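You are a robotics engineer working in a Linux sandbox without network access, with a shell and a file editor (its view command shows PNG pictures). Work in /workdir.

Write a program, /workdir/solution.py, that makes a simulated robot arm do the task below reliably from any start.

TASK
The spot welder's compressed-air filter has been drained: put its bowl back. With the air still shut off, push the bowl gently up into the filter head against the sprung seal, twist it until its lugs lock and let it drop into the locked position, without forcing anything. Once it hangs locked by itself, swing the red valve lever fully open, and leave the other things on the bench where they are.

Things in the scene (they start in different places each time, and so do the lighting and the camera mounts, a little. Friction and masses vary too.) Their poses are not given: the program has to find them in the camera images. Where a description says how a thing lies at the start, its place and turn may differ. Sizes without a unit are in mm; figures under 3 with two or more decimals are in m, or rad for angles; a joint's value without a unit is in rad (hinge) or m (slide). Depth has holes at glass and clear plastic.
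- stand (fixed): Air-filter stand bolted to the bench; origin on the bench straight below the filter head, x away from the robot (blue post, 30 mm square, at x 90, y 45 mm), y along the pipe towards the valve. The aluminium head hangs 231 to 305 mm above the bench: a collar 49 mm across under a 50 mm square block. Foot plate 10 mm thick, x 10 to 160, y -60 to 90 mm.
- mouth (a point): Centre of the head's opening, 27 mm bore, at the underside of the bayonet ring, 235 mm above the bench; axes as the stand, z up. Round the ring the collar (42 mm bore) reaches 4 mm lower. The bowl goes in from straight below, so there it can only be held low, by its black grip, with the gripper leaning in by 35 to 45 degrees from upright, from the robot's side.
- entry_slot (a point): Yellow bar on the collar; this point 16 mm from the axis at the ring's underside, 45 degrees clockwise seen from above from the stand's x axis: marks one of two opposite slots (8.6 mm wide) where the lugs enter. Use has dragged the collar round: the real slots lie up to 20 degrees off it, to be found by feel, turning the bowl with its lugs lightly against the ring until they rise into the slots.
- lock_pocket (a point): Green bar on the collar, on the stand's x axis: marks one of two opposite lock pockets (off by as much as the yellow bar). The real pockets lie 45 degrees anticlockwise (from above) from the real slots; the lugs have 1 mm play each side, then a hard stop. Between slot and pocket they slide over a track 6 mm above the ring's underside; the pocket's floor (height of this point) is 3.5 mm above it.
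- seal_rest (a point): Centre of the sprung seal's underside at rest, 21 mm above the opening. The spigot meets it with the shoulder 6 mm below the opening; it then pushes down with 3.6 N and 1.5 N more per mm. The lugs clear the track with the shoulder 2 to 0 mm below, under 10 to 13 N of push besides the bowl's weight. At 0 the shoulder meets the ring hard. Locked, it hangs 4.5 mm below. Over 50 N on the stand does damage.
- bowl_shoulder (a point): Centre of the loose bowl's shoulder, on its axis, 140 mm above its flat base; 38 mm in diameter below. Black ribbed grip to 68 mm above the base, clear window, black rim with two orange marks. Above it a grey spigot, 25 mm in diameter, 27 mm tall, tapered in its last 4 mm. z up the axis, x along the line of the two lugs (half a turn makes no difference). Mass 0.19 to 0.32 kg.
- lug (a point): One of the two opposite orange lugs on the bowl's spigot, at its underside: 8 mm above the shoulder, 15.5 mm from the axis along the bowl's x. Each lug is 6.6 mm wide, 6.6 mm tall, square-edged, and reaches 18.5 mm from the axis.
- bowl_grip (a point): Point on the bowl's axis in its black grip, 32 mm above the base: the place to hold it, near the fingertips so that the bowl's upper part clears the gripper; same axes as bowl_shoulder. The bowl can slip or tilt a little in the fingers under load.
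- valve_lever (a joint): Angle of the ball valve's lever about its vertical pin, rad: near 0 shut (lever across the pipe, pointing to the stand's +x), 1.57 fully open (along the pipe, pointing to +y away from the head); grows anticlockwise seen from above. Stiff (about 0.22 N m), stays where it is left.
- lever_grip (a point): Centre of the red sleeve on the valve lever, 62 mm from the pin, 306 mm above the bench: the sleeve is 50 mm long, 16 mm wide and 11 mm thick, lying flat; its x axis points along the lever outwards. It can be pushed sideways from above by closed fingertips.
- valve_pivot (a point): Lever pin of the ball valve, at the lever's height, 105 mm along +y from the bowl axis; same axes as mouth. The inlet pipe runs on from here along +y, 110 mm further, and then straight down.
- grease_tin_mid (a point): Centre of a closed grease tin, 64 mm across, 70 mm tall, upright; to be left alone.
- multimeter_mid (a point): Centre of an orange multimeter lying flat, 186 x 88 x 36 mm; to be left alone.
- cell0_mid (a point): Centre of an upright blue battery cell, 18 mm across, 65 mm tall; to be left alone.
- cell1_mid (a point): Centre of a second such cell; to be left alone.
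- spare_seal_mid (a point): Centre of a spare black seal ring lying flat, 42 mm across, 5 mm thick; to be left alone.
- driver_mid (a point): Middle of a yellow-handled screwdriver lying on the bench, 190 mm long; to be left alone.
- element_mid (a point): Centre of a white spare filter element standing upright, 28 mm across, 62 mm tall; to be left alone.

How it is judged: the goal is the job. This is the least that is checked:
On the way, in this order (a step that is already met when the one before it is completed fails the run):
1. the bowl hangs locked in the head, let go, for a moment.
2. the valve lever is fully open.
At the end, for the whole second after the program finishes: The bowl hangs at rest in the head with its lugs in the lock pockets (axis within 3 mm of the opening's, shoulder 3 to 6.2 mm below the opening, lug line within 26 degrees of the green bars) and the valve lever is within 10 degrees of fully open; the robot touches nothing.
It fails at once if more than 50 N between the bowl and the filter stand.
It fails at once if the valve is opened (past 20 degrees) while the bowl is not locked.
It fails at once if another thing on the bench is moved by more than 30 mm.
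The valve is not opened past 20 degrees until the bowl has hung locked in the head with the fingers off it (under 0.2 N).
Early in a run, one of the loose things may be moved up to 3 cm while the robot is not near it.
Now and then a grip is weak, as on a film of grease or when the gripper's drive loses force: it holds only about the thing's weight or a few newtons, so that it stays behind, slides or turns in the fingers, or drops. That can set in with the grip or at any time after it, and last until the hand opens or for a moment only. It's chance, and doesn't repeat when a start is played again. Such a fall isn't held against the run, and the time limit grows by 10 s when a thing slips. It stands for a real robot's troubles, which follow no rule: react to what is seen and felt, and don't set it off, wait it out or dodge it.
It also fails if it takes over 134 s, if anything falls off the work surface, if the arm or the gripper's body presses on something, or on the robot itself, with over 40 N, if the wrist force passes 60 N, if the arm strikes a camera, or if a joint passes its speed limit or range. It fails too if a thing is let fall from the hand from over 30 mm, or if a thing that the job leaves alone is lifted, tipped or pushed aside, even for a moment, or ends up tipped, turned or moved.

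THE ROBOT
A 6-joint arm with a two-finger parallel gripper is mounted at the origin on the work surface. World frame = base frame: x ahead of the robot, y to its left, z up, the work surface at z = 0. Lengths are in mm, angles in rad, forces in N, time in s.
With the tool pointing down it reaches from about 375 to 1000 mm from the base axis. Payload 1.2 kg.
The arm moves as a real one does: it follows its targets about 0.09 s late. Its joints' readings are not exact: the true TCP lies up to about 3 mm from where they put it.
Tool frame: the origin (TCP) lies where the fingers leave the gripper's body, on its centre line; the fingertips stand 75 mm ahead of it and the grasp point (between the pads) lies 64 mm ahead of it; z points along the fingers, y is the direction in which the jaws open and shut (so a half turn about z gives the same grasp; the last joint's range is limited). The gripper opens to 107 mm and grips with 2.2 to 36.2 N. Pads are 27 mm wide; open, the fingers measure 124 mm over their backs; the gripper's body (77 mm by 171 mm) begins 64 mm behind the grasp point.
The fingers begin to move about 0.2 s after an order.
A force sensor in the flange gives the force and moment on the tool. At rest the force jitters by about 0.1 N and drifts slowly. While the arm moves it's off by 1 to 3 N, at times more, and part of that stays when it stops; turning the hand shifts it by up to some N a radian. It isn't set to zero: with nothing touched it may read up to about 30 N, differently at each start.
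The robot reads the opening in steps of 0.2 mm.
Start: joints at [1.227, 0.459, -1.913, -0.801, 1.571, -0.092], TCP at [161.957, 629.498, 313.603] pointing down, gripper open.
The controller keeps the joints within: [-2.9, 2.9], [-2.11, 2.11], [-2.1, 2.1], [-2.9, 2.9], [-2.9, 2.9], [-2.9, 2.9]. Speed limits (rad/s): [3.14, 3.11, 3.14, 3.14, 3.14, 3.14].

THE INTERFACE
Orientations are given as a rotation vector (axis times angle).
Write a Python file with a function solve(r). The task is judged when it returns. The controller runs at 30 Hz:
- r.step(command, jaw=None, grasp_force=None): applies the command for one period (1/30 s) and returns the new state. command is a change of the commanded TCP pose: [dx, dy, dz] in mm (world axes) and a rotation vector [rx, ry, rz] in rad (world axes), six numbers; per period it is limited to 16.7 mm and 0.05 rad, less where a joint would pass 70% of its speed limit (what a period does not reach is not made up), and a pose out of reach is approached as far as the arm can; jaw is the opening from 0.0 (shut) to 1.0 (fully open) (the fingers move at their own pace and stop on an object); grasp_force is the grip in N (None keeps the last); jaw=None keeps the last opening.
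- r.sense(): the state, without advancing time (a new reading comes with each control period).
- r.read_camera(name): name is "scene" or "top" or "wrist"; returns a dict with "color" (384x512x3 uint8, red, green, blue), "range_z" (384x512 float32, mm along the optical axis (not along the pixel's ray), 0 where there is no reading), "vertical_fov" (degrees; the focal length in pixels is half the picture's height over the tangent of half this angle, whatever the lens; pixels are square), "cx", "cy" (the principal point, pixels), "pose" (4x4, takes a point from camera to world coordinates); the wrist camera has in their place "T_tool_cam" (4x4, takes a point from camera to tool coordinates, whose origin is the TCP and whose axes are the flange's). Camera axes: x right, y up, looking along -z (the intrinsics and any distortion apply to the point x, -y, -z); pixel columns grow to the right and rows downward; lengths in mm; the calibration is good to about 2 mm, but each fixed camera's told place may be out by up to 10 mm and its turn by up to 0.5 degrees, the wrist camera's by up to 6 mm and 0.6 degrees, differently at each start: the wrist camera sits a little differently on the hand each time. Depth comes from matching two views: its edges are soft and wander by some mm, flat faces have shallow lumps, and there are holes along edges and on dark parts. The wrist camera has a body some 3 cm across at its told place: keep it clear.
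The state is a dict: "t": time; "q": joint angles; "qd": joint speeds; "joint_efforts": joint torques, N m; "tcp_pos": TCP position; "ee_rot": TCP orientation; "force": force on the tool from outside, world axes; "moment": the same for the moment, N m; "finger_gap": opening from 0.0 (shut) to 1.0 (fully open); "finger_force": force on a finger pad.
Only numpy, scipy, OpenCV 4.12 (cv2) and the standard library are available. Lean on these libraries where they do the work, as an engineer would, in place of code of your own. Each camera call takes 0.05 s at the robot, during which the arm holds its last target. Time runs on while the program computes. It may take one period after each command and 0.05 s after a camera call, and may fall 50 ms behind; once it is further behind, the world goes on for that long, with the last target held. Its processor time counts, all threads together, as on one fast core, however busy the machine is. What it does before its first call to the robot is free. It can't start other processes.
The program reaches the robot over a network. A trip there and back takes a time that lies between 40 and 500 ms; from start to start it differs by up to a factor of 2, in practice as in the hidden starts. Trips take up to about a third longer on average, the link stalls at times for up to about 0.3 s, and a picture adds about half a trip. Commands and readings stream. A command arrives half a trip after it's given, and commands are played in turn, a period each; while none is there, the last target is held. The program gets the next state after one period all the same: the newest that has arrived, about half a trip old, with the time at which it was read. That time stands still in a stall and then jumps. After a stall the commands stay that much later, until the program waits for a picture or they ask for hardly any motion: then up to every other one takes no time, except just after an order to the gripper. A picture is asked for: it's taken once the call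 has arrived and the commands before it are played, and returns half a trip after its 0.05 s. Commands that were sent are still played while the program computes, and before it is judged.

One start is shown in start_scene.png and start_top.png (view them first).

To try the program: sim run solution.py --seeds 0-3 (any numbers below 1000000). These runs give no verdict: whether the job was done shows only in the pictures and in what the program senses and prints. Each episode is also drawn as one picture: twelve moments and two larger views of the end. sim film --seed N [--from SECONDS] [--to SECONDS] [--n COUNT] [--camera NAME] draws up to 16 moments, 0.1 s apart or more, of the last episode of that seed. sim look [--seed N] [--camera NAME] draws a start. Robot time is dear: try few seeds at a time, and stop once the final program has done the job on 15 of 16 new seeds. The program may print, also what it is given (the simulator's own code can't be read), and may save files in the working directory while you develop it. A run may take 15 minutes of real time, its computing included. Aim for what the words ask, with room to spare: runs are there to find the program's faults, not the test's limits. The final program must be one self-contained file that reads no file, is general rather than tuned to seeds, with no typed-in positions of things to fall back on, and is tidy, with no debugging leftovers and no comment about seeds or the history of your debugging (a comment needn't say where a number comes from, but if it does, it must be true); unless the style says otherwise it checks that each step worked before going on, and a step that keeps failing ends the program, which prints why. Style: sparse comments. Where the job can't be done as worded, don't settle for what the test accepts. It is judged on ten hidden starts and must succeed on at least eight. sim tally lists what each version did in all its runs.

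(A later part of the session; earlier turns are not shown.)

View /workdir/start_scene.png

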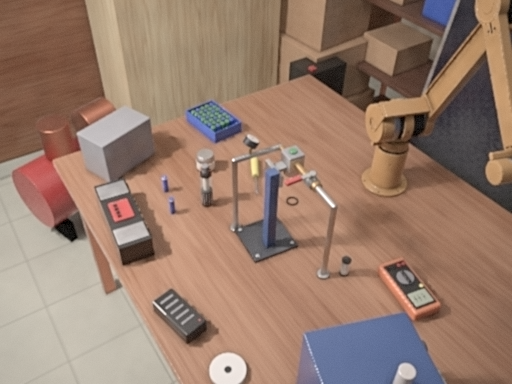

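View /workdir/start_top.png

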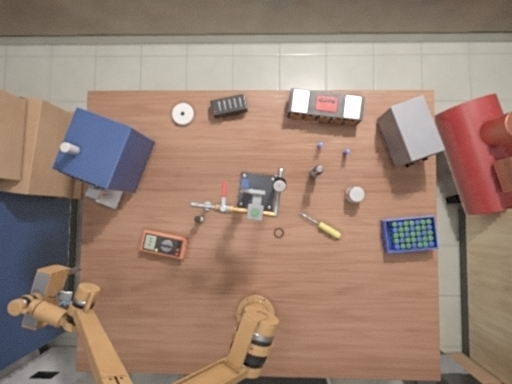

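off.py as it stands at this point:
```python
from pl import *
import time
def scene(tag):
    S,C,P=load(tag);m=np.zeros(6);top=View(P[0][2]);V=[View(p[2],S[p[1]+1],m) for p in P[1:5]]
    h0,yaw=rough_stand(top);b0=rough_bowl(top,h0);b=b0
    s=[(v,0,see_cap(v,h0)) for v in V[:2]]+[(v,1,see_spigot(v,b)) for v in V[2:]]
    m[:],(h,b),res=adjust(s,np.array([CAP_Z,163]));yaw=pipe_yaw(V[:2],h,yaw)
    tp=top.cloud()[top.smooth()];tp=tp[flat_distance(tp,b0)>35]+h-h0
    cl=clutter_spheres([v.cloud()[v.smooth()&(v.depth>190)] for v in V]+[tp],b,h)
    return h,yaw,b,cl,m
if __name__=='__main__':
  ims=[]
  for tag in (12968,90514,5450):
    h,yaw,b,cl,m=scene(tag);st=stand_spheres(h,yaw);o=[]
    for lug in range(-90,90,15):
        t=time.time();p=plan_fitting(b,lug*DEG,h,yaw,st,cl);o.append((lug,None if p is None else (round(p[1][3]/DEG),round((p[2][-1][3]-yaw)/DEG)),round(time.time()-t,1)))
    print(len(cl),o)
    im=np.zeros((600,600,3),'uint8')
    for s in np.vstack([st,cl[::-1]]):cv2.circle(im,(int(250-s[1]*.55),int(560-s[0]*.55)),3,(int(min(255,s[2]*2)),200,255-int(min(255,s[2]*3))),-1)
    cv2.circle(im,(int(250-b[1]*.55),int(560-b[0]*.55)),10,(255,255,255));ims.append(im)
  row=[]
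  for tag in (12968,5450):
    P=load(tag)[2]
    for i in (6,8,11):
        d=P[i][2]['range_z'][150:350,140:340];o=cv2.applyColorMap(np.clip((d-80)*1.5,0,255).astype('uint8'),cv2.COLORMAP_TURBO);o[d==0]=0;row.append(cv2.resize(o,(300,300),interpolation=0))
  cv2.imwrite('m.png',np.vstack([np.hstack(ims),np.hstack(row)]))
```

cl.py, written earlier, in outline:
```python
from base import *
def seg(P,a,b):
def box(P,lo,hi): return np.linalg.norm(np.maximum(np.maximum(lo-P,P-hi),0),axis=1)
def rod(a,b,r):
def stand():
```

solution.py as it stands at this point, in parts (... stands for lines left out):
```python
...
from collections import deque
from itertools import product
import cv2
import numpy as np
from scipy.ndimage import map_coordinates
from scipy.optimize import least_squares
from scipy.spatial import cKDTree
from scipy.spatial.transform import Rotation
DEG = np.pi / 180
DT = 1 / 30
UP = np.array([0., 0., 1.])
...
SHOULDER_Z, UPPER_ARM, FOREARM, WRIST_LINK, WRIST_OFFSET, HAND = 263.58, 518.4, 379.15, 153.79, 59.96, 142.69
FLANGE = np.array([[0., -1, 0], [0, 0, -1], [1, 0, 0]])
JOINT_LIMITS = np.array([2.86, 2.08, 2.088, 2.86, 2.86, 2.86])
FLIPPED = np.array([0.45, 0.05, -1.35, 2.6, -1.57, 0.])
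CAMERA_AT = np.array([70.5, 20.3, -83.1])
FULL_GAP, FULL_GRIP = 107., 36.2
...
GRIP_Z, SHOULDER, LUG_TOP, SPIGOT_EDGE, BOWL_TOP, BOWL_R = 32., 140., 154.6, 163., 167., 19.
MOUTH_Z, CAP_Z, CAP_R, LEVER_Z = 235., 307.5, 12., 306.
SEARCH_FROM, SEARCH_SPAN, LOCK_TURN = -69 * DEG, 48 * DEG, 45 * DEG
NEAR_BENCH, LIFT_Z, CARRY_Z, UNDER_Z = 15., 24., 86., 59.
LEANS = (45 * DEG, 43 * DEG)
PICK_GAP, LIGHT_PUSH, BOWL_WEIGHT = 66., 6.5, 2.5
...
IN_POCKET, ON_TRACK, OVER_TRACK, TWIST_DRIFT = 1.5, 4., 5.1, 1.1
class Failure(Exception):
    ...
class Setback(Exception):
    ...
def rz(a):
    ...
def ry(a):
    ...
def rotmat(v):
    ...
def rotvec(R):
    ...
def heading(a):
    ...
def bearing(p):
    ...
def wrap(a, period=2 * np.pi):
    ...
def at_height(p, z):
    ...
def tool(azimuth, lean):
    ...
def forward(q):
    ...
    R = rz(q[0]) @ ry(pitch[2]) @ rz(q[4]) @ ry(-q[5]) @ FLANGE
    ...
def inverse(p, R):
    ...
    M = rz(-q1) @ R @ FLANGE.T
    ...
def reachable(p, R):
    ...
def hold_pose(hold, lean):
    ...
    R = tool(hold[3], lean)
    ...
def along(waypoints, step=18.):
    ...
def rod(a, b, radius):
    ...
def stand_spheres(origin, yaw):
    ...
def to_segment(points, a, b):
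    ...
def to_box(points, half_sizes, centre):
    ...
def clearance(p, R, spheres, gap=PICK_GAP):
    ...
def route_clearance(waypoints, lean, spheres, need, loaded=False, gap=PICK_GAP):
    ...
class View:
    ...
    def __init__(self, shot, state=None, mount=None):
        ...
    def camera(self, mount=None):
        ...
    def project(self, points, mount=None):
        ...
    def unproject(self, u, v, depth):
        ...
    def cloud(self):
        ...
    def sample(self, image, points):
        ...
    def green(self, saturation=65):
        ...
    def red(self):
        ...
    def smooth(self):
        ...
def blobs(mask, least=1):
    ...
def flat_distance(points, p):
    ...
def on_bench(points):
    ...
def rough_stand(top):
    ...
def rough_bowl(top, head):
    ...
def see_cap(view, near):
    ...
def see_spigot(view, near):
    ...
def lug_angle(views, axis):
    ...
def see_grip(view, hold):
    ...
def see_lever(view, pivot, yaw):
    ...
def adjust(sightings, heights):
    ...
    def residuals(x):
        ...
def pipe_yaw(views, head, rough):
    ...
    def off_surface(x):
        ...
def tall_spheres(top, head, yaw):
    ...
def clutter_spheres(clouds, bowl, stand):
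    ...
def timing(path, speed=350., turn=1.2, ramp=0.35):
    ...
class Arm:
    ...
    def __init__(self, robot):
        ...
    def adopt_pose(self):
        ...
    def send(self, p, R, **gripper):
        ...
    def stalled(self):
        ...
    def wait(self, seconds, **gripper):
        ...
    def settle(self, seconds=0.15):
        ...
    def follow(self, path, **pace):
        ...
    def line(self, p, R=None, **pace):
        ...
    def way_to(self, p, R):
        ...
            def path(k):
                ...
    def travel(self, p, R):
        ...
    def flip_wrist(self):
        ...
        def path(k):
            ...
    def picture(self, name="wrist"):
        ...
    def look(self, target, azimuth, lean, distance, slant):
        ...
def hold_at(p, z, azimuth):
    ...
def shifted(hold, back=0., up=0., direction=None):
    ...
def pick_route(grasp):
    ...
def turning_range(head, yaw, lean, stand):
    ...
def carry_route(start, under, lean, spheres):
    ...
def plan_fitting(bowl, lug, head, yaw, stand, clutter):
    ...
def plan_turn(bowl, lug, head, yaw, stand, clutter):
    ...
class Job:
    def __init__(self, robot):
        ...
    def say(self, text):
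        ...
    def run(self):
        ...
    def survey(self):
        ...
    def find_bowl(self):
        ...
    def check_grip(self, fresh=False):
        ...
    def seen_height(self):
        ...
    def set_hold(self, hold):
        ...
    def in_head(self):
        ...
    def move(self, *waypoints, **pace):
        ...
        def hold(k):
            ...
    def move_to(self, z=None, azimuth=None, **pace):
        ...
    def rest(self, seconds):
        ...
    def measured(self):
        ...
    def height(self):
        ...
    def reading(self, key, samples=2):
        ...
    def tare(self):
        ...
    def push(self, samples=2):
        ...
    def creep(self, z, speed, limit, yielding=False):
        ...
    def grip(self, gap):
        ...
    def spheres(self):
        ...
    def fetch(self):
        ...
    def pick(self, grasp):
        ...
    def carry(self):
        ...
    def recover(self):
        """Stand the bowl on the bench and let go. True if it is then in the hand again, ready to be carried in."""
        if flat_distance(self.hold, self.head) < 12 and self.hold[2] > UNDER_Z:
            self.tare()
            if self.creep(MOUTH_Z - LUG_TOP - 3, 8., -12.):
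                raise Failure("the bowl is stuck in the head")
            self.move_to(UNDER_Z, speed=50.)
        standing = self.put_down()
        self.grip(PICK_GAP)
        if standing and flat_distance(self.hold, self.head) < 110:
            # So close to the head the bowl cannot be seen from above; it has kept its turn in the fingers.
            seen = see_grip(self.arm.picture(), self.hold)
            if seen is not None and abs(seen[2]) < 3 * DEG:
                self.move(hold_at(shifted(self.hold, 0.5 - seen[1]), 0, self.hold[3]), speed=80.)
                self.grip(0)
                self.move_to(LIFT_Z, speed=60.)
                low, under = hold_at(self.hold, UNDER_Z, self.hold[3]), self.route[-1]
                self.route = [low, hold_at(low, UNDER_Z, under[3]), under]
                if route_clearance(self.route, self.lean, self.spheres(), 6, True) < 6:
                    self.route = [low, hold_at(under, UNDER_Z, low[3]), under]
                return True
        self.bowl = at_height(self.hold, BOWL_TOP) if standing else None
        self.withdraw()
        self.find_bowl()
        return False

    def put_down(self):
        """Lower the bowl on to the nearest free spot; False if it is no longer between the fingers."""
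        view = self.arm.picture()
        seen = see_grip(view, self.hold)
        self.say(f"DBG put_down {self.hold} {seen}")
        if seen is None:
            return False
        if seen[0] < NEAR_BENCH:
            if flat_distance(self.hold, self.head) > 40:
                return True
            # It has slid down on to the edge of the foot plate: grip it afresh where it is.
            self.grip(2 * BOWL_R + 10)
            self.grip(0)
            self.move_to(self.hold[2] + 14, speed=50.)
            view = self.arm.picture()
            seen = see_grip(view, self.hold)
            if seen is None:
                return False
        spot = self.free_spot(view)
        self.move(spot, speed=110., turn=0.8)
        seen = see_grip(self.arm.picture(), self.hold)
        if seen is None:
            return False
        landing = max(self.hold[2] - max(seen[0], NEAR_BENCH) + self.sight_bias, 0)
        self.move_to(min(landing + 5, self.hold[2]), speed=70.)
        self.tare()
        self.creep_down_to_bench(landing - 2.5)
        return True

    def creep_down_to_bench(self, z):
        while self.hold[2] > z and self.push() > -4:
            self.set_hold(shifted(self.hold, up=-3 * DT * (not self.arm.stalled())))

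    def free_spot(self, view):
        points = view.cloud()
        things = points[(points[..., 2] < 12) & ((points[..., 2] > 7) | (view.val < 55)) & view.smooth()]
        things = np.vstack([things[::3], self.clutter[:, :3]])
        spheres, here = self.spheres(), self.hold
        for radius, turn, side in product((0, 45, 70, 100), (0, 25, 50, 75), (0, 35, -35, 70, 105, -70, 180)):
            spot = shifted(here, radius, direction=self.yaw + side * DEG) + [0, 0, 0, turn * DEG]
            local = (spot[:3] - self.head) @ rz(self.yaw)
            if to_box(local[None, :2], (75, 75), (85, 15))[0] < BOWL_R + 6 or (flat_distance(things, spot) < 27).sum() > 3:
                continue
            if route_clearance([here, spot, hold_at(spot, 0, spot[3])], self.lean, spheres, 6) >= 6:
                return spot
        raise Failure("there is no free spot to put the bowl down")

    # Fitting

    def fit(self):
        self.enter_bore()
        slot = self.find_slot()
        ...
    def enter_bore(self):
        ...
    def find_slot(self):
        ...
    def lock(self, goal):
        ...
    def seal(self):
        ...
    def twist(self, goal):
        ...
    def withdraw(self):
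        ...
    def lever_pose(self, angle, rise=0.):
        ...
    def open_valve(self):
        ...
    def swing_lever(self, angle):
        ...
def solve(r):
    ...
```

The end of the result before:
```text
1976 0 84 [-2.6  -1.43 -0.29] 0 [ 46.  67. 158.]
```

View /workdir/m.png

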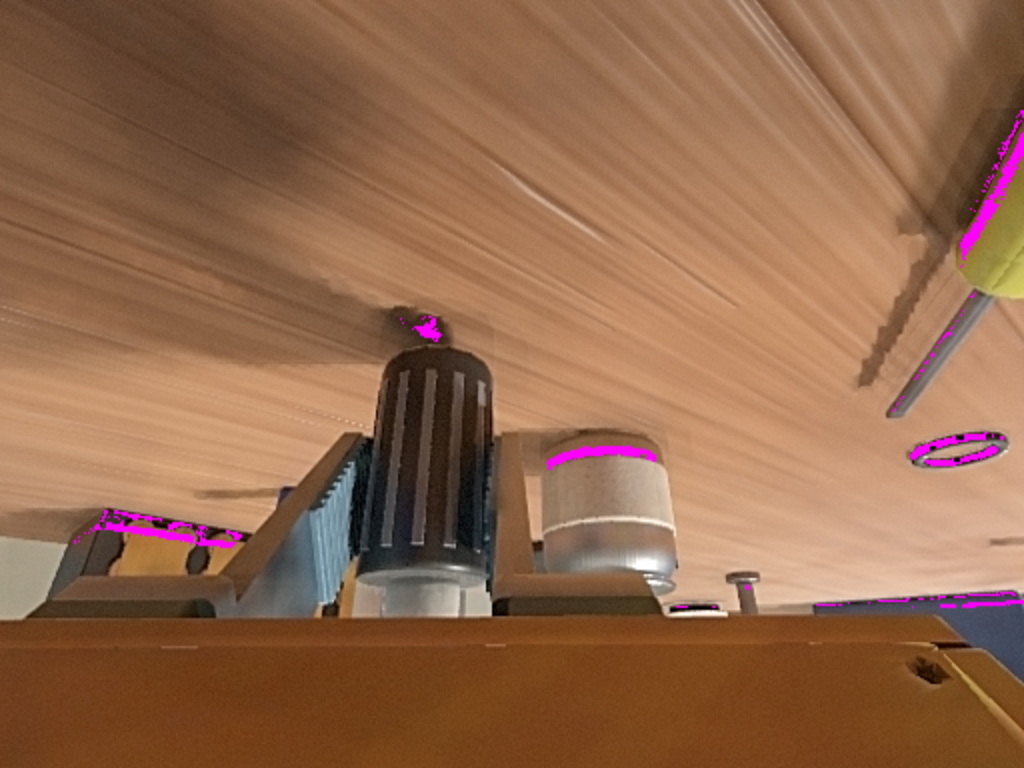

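```bash
cd /workdir; python3 - <<'E'
s=open('job.py').read()
a=s.index('    def put_down');b=s.index('    # Fitting')
s=s[:a]+'''    def put_down(self):
        """Lower the bowl on to the nearest free spot; False if it is no longer between the fingers."""
        view = self.arm.picture()
        seen = see_grip(view, self.hold)
        self.say(f"DBG put_down {self.hold} {seen}")
        if seen is None:
            return False
        on_bench_already = seen[0] < NEAR_BENCH
        spot = self.hold if on_bench_already and not self.near_head() else self.free_spot(view)
        if not np.allclose(spot, self.hold):
            if on_bench_already:
                # It has slid down where the hand cannot follow: grip it afresh, high up, to move it.
                self.grip(2 * BOWL_R + 10)
                self.grip(0)
                self.move_to(self.hold[2] + 20, speed=50.)
            self.move(hold_at(spot, self.hold[2], spot[3]), speed=110., turn=0.8)
            seen = see_grip(self.arm.picture(), self.hold)
            if seen is None:
                return False
        landing = self.hold[2] - seen[0] + self.sight_bias
        if seen[0] > NEAR_BENCH:
            self.move_to(max(landing, 0) + 4, speed=70.)
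        self.tare()
        while self.hold[2] > max(landing, 0) - 2 and self.push() > -4:
            self.set_hold(shifted(self.hold, up=0 if self.arm.stalled() else -4 * DT))
        return True

    def near_head(self):
        return flat_distance(self.hold, self.head) < 110

    def free_spot(self, view):
        """The nearest hold under which the bench is bare and the hand can go down."""
        points = view.cloud()
        raised_or_black = (points[..., 2] > 7) | (view.val < 60) & (view.sat < 70)
        things = points[(points[..., 2] < 12) & raised_or_black & view.smooth()]
        things = np.vstack([things[flat_distance(things, self.hold) > BOWL_R + 3][::3], self.clutter[:, :3]])
        spheres, here = self.spheres(), self.hold
        for radius, turn, side in product((0, 45, 70, 100), (0, 25, 50, 75), (0, 35, -35, 70, 105, -70, 180)):
            spot = shifted(here, radius, direction=self.yaw + side * DEG) + [0, 0, 0, turn * DEG]
            to_foot_plate = to_box(((spot[:3] - self.head) @ rz(self.yaw))[None, :2], (75, 75), (85, 15))[0]
            if to_foot_plate < BOWL_R + 6 or (flat_distance(things, spot) < BOWL_R + 8).sum() > 3:
                continue
            if route_clearance([here, spot, hold_at(spot, 0, spot[3])], self.lean, spheres, 6) >= 6:
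                return spot
        raise Failure("there is no free spot to put the bowl down")

'''+s[b:]
s=s.replace("if standing and flat_distance(self.hold, self.head) < 110:","if standing and self.near_head():")
open('job.py','w').write(s)
E
cat core.py job.py > solution.py
cat > inj.py <<'E'

def weaken(name, delay):
    orig=getattr(Job,name);done=[]
    def f(self,*a,**k):
        if not done:
            done.append(1);r=self.arm.robot;step=r.step;n=[0]
            def st(c,**kw):
                n[0]+=1
                if n[0]==int(delay*30)+1:kw['grasp_force']=2.2;print('INJECT weak',self.arm.state['t'])
                return step(c,**kw)
            r.step=st
        return orig(self,*a,**k)
    setattr(Job,name,f)
E
mk(){ (cat solution.py inj.py; echo "$2"; cat devwrap.py) > $1; }
mk t1.py "SEARCH_FROM=-99*DEG
_f=Job.fit
def _g(s):
    s.azimuths=(s.azimuths[0],s.hold[3]+66*DEG);_f(s)
Job.fit=_g"
mk t2.py "weaken('twist',1.8)
_p=plan_fitting;_n=[]
def plan_fitting(*a):
    _n.append(1);return None if len(_n)==1 else _p(*a)"
mk t3.py "weaken('find_slot',2)"
mk t4.py "weaken('lock',0.3)"
sim run t1.py --seeds 9; sim run t2.py --seeds 11; sim run t3.py --seeds 12; sim run t4.py --seeds 13
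```

```text
seed 9: ran (98.24 s, 0.76 s of it while the program computed)
  peaks (forces smoothed over 0.04 s; joint_speed as a share of its limit): {'wrist_N': 19.28, 'joint_speed': 0.51}
  printed:
      13.4 s  head at [484.9  -2.1], turned 6 deg; bowl at [ 606.9 -185.5], lugs at -11 deg
      19.7 s  DBG grip [ 4.04  1.42 -0.07] ff 36.2
      21.2 s  the bowl had to be turned on the bench: taking a new grip
      22.0 s  DBG put_down [ 606.93 -185.53   24.      0.75] (np.float64(26.996133634685233), np.float64(1.3520538943381304), np.float64(-0.0017562969120424087))
      32.6 s  head at [484.9  -2.1], turned 6 deg; bowl at [ 607.7 -185.2], lugs at 33 deg
      32.6 s  DBG plan lean 45 az -3 psi 45 [ 15. 110.]
      38.7 s  DBG grip [ 3.54  1.44 -0.13] ff 36.2
      41.7 s  DBG grip [ 4.12  1.38 -0.15] ff 36.2
      55.5 s  DBG ring 78.90
      56.3 s  DBG grip [4.32 1.37 0.08] ff 36.2
      59.6 s  the lugs are in the slots DBG seal 87.10 psi 37.1 xy [0. 0.]
      62.5 s  DBG pushed 4.97 push 15.0 trim [0.   0.   0.05]
      66.0 s  DBG twisted 16.1 5.54 push 10.0 trim [0.   0.02 0.06]
      69.8 s  DBG caught True felt 4.43 seen 4.20 trim [0.   0.02 0.02]
      69.8 s  the lugs rest on the track: twisting on with a new grip
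      74.8 s  DBG pushed 5.52 push 13.2 trim [0.   0.04 0.62]
      77.4 s  DBG twisted 0.0 4.96 push 10.5 trim [ 0.    0.04 -0.06]
      82.0 s  DBG caught True felt 2.09 seen 2.00 trim [ 0.    0.04 -0.06]
      82.0 s  the bowl hangs locked
      85.3 s  DBG lever [np.float64(0.07504569653891224), np.float64(-0.026769023653939072)]
      93.3 s  DBG lever end 90.5
      96.3 s  valve lever at 91 deg
      96.3 s  done: the bowl is locked and the valve is open
    log 5490 t 96.625
seed 9 drawn, picture: /workdir/pics/film_33_9.png
1 run
seed 11: ran (14.16 s)
  peaks (forces smoothed over 0.04 s; joint_speed as a share of its limit): {'wrist_N': 2.12, 'joint_speed': 0.51}
  printed:
      10.2 s  stopped: the bowl is not seen standing on the bench
    log 97372 t 12.525
seed 11 drawn, picture: /workdir/pics/film_34_11.png
1 run
seed 12: ran (17.32 s, 0.57 s of it while the program computed)
  peaks (forces smoothed over 0.04 s; joint_speed as a share of its limit): {'wrist_N': 2.12, 'joint_speed': 0.51}
  printed:
      14.8 s  head at [579.7 168.3], turned -7 deg; bowl at [ 508.9 -427.2], lugs at -76 deg
      14.8 s  stopped: there is no free way to grasp the bowl and carry it to the head
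    log 10072 t 15.5333
seed 12 drawn, picture: /workdir/pics/film_35_12.png
1 run
seed 13: ran (82.45 s, 0.38 s of it while the program computed)
  peaks (forces smoothed over 0.04 s; joint_speed as a share of its limit): {'wrist_N': 12.62, 'joint_speed': 0.51}
  printed:
      15.9 s  head at [517.1 104.1], turned -5 deg; bowl at [ 562.4 -277.4], lugs at -90 deg
      15.9 s  DBG plan lean 45 az 14 psi 35 [  0. 110.]
      22.5 s  DBG grip [2.73 0.9  0.45] ff 36.2
      26.4 s  DBG grip [3.08 0.88 0.33] ff 36.2
      38.3 s  DBG ring 80.76
      39.2 s  DBG grip [3.09 0.88 0.13] ff 36.2
      42.5 s  the lugs are in the slots DBG seal 88.85 psi 13.5 xy [0. 0.]
    INJECT weak 42.7333
      45.1 s  DBG pushed 5.07 push -0.7 trim [0. 0. 0.]
      45.1 s  DBG twisted 45.0 5.07 push -0.7 trim [0. 0. 0.]
      48.9 s  DBG caught True felt 3.45 seen 35.63 trim [0. 0. 0.]
      48.9 s  the lugs rest on the track: twisting on with a new grip
      52.9 s  DBG pushed 5.01 push 0.5 trim [0.   0.   0.03]
      52.9 s  DBG twisted 45.0 5.01 push 0.5 trim [0.   0.   0.03]
      56.3 s  DBG caught True felt 4.16 seen 35.51 trim [0.   0.   0.03]
      56.3 s  the lugs rest on the track: twisting on with a new grip
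      60.2 s  DBG pushed 5.07 push -0.6 trim [0.   0.   0.09]
      60.2 s  DBG twisted 45.0 5.07 push -0.6 trim [0.   0.   0.09]
      63.6 s  DBG caught True felt 4.09 seen 35.37 trim [0.01 0.   0.07]
      63.6 s  the lugs rest on the track: twisting on with a new grip
      67.2 s  DBG pushed 5.06 push 0.1 trim [0.01 0.   0.07]
      67.2 s  DBG twisted 45.0 5.06 push 0.1 trim [0.01 0.   0.07]
      70.7 s  DBG caught True felt 4.14 seen 35.61 trim [0.01 0.   0.07]
      70.7 s  the lugs rest on the track: twisting on with a new grip
      74.6 s  DBG pushed 5.09 push 0.4 trim [0.01 0.   0.09]
      74.6 s  DBG twisted 45.0 5.09 push 0.4 trim [0.01 0.   0.09]
      78.1 s  DBG caught True felt 4.16 seen 35.43 trim [0.01 0.   0.08]
      78.1 s  the lugs rest on the track: twisting on with a new grip
      80.5 s  stopped: the lugs do not drop into their pockets
    log 26820 t 80.775
seed 13 drawn, picture: /workdir/pics/film_36_13.png
1 run
```

```bash
cd /workdir; sim film --seed 13 --from 42.6 --to 45 --n 8; python3 - <<'E'
from off import *
S,C,P=load(97372);top=View(P[0][2]);h,y=rough_stand(top);print(h,rough_bowl(top,h),[p[0] for p in P])
r1=[P[i][2]['color'][...,::-1] for i in (0,3,4)]
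S,C,P=load(26820);r2=[P[i][2]['color'][...,::-1] for i in (7,8,9)]
h,yaw,b,cl,m=scene(10072);st=stand_spheres(h,yaw);print(turning_range(h,yaw,45*DEG,st));sp=np.vstack([st,cl])
print([(a,round(route_clearance(pick_route(hold_at(b,0,bearing(b)+a*DEG)),45*DEG,sp,10))) for a in range(-90,91,15)])
im=np.zeros((384,512,3),'uint8')
for s in np.vstack([st,cl[::-1]]):cv2.circle(im,(int(200-s[1]*.4),int(420-s[0]*.4)),2,(int(min(255,s[2]*2)),200,255-int(min(255,s[2]*3))),-1)
cv2.circle(im,(int(200-b[1]*.4),int(420-b[0]*.4)),8,(255,255,255))
S,C,P=load(10072);cv2.imwrite('m.png',np.vstack([np.hstack(r1),np.hstack(r2),np.hstack([im]+[P[i][2]['color'][...,::-1] for i in (0,3)])]))
E
ls -t pics | head -1
```

View /workdir/m.png

```text
picture: /workdir/pics/part_0_13.png
[430.13  46.39 307.5 ] [ 415.14 -126.75  167.  ] ['top', 'wrist', 'wrist', 'wrist', 'top', 'top', 'top', 'top']
[np.float64(1.3089969389957472), np.float64(1.3962634015954636), np.float64(1.4835298641951802), np.float64(1.5707963267948966), np.float64(1.6580627893946132), np.float64(1.7453292519943295), np.float64(1.8325957145940461), np.float64(1.9198621771937625)]
[(-90, -99), (-75, 47), (-60, 17), (-45, 9), (-30, 32), (-15, 57), (0, 66), (15, 47), (30, 39), (45, 45), (60, 43), (75, 17), (90, -99)]
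part_0_13.png
```

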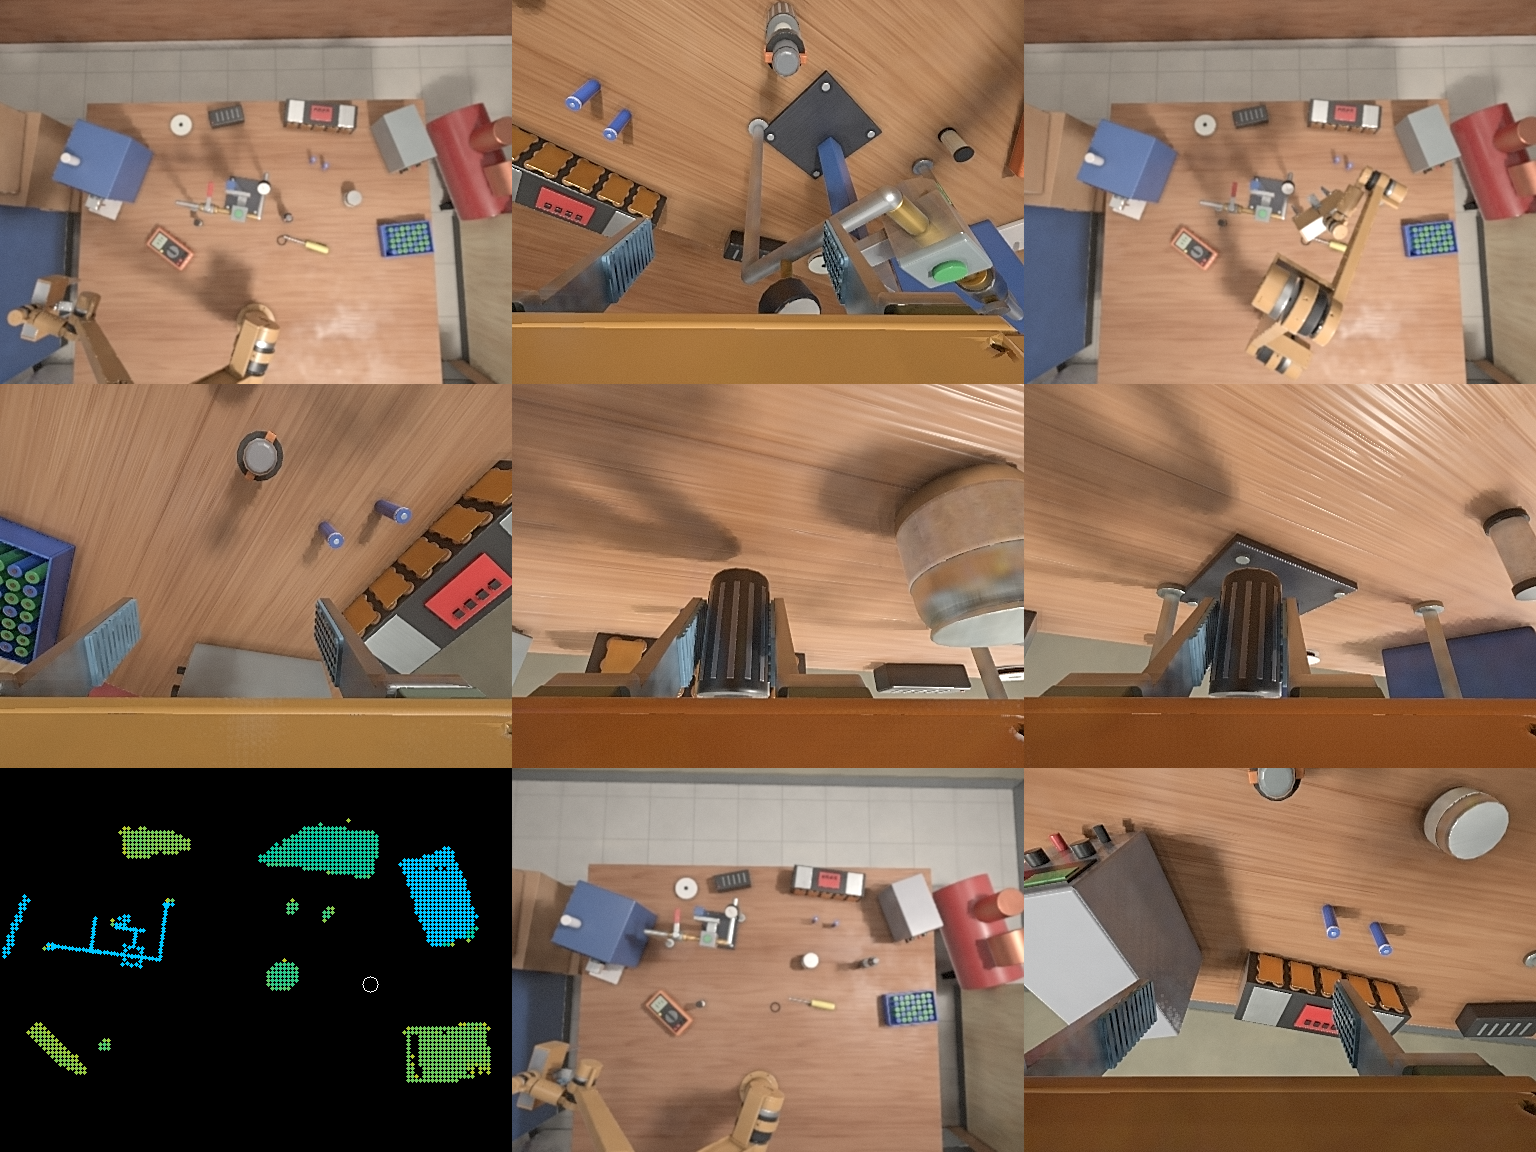

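View /workdir/pics/part_0_13.png

```bash
cd /workdir; python3 - <<'E'
from off import *
import cl as C_
S,C,P=load(26820);print([p[0] for p in P])
r=[P[i][2]['color'][...,::-1] for i in (3,4,11,12)];cv2.imwrite('m.png',np.hstack(r))
for h,yaw in (([579.7,168.3],-7),([430,46],-5),([430,46],8),([400,140],-8)):
  for lean in (45,43,40):
    st=stand_spheres(h,yaw*DEG)
    print(h,lean,[(ps,round(route_clearance([hold_at(h,z,(yaw+ps)*DEG) for z in (UNDER_Z,86)],lean*DEG,st,-50)),round(route_clearance([hold_at(h,z,(yaw+ps)*DEG) for z in (78,86)],lean*DEG,st,-50))) for ps in range(-40,121,10)])
E
```

View /workdir/m.png

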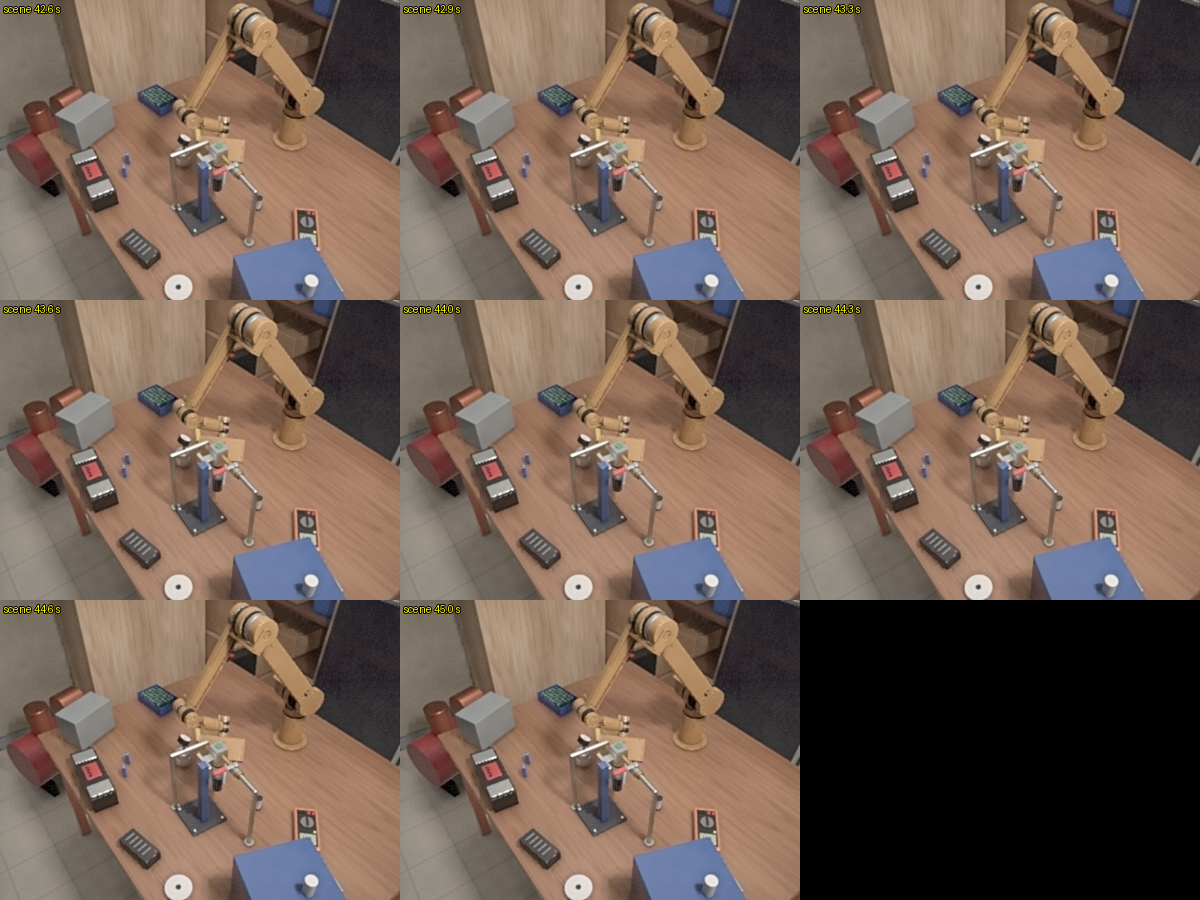

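```text
['top', 'wrist', 'wrist', 'wrist', 'top', 'top', 'wrist', 'wrist', 'wrist', 'wrist', 'wrist', 'wrist', 'wrist', 'wrist', 'wrist', 'wrist']
[579.7, 168.3] 45 [(-40, -36, -40), (-30, -37, -19), (-20, -12, 3), (-10, -9, 10), (0, 5, 15), (10, 11, 15), (20, 13, 15), (30, 14, 15), (40, 13, 15), (50, 10, 15), (60, 5, 5), (70, 5, 5), (80, 15, 15), (90, 15, 15), (100, 15, 15), (110, 15, 15), (120, -1, -1)]
[579.7, 168.3] 43 [(-40, -38, -37), (-30, -36, -17), (-20, -13, 3), (-10, -8, 11), (0, 4, 14), (10, 11, 14), (20, 12, 14), (30, 14, 14), (40, 12, 14), (50, 9, 14), (60, 2, 2), (70, 2, 2), (80, 14, 14), (90, 14, 14), (100, 14, 14), (110, 13, 13), (120, -1, -1)]
[579.7, 168.3] 40 [(-40, -38, -34), (-30, -34, -15), (-20, -16, 2), (-10, -6, 13), (0, 2, 13), (10, 11, 13), (20, 9, 13), (30, 12, 13), (40, 10, 13), (50, 7, 13), (60, -4, -3), (70, -1, -1), (80, 13, 13), (90, 13, 13), (100, 13, 13), (110, 8, 8), (120, -1, -1)]
[430, 46] 45 [(-40, -37, -20), (-30, -99, -99), (-20, -99, -99), (-10, -99, -99), (0, -99, -99), (10, -99, -99), (20, -99, -99), (30, -99, -99), (40, -99, -99), (50, 15, 15), (60, 15, 15), (70, 15, 15), (80, 15, 15), (90, 15, 15), (100, 15, 15), (110, 15, 15), (120, -1, -1)]
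[430, 46] 43 [(-40, -37, -18), (-30, -99, -99), (-20, -99, -99), (-10, -99, -99), (0, -99, -99), (10, -99, -99), (20, -99, -99), (30, -99, -99), (40, -99, -99), (50, 14, 14), (60, 14, 14), (70, 14, 14), (80, 14, 14), (90, 14, 14), (100, 14, 14), (110, 13, 13), (120, -1, -1)]
[430, 46] 40 [(-40, -35, -16), (-30, -18, 0), (-20, -99, -99), (-10, -99, -99), (0, -99, -99), (10, -99, -99), (20, -99, -99), (30, -99, -99), (40, -99, -99), (50, 13, 13), (60, 13, 13), (70, 13, 13), (80, 13, 13), (90, 13, 13), (100, 13, 13), (110, 8, 8), (120, -1, -1)]
[430, 46] 45 [(-40, -99, -99), (-30, -99, -99), (-20, -99, -99), (-10, -99, -99), (0, -99, -99), (10, -99, -99), (20, -99, -99), (30, -99, -99), (40, 15, 15), (50, 15, 15), (60, 15, 15), (70, 15, 15), (80, 15, 15), (90, 15, 15), (100, 15, 15), (110, 15, 15), (120, -1, -1)]
[430, 46] 43 [(-40, -99, -99), (-30, -99, -99), (-20, -99, -99), (-10, -99, -99), (0, -99, -99), (10, -99, -99), (20, -99, -99), (30, -99, -99), (40, 14, 14), (50, 14, 14), (60, 14, 14), (70, 14, 14), (80, 14, 14), (90, 14, 14), (100, 14, 14), (110, 13, 13), (120, -1, -1)]
[430, 46] 40 [(-40, -99, -99), (-30, -99, -99), (-20, -99, -99), (-10, -99, -99), (0, -99, -99), (10, -99, -99), (20, -99, -99), (30, -99, -99), (40, 13, 13), (50, 13, 13), (60, 13, 13), (70, 13, 13), (80, 13, 13), (90, 13, 13), (100, 13, 13), (110, 8, 8), (120, -1, -1)]
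[400, 140] 45 [(-40, -38, -35), (-30, -38, -34), (-20, -26, -11), (-10, -99, -99), (0, -99, -99), (10, -99, -99), (20, -99, -99), (30, -99, -99), (40, -99, -99), (50, -99, -99), (60, -99, -99), (70, 15, 15), (80, 15, 15), (90, 15, 15), (100, 15, 15), (110, 15, 15), (120, -1, -1)]
[400, 140] 43 [(-40, -36, -32), (-30, -37, -32), (-20, -27, -10), (-10, -99, -99), (0, -99, -99), (10, -99, -99), (20, -99, -99), (30, -99, -99), (40, -99, -99), (50, -99, -99), (60, -99, -99), (70, 14, 14), (80, 14, 14), (90, 14, 14), (100, 14, 14), (110, 13, 13), (120, -1, -1)]
[400, 140] 40 [(-40, -38, -38), (-30, -34, -29), (-20, -28, -9), (-10, -99, -99), (0, -99, -99), (10, -99, -99), (20, -99, -99), (30, -99, -99), (40, -99, -99), (50, -99, -99), (60, -99, -99), (70, 12, 12), (80, 13, 13), (90, 13, 13), (100, 13, 13), (110, 8, 8), (120, -1, -1)]
```

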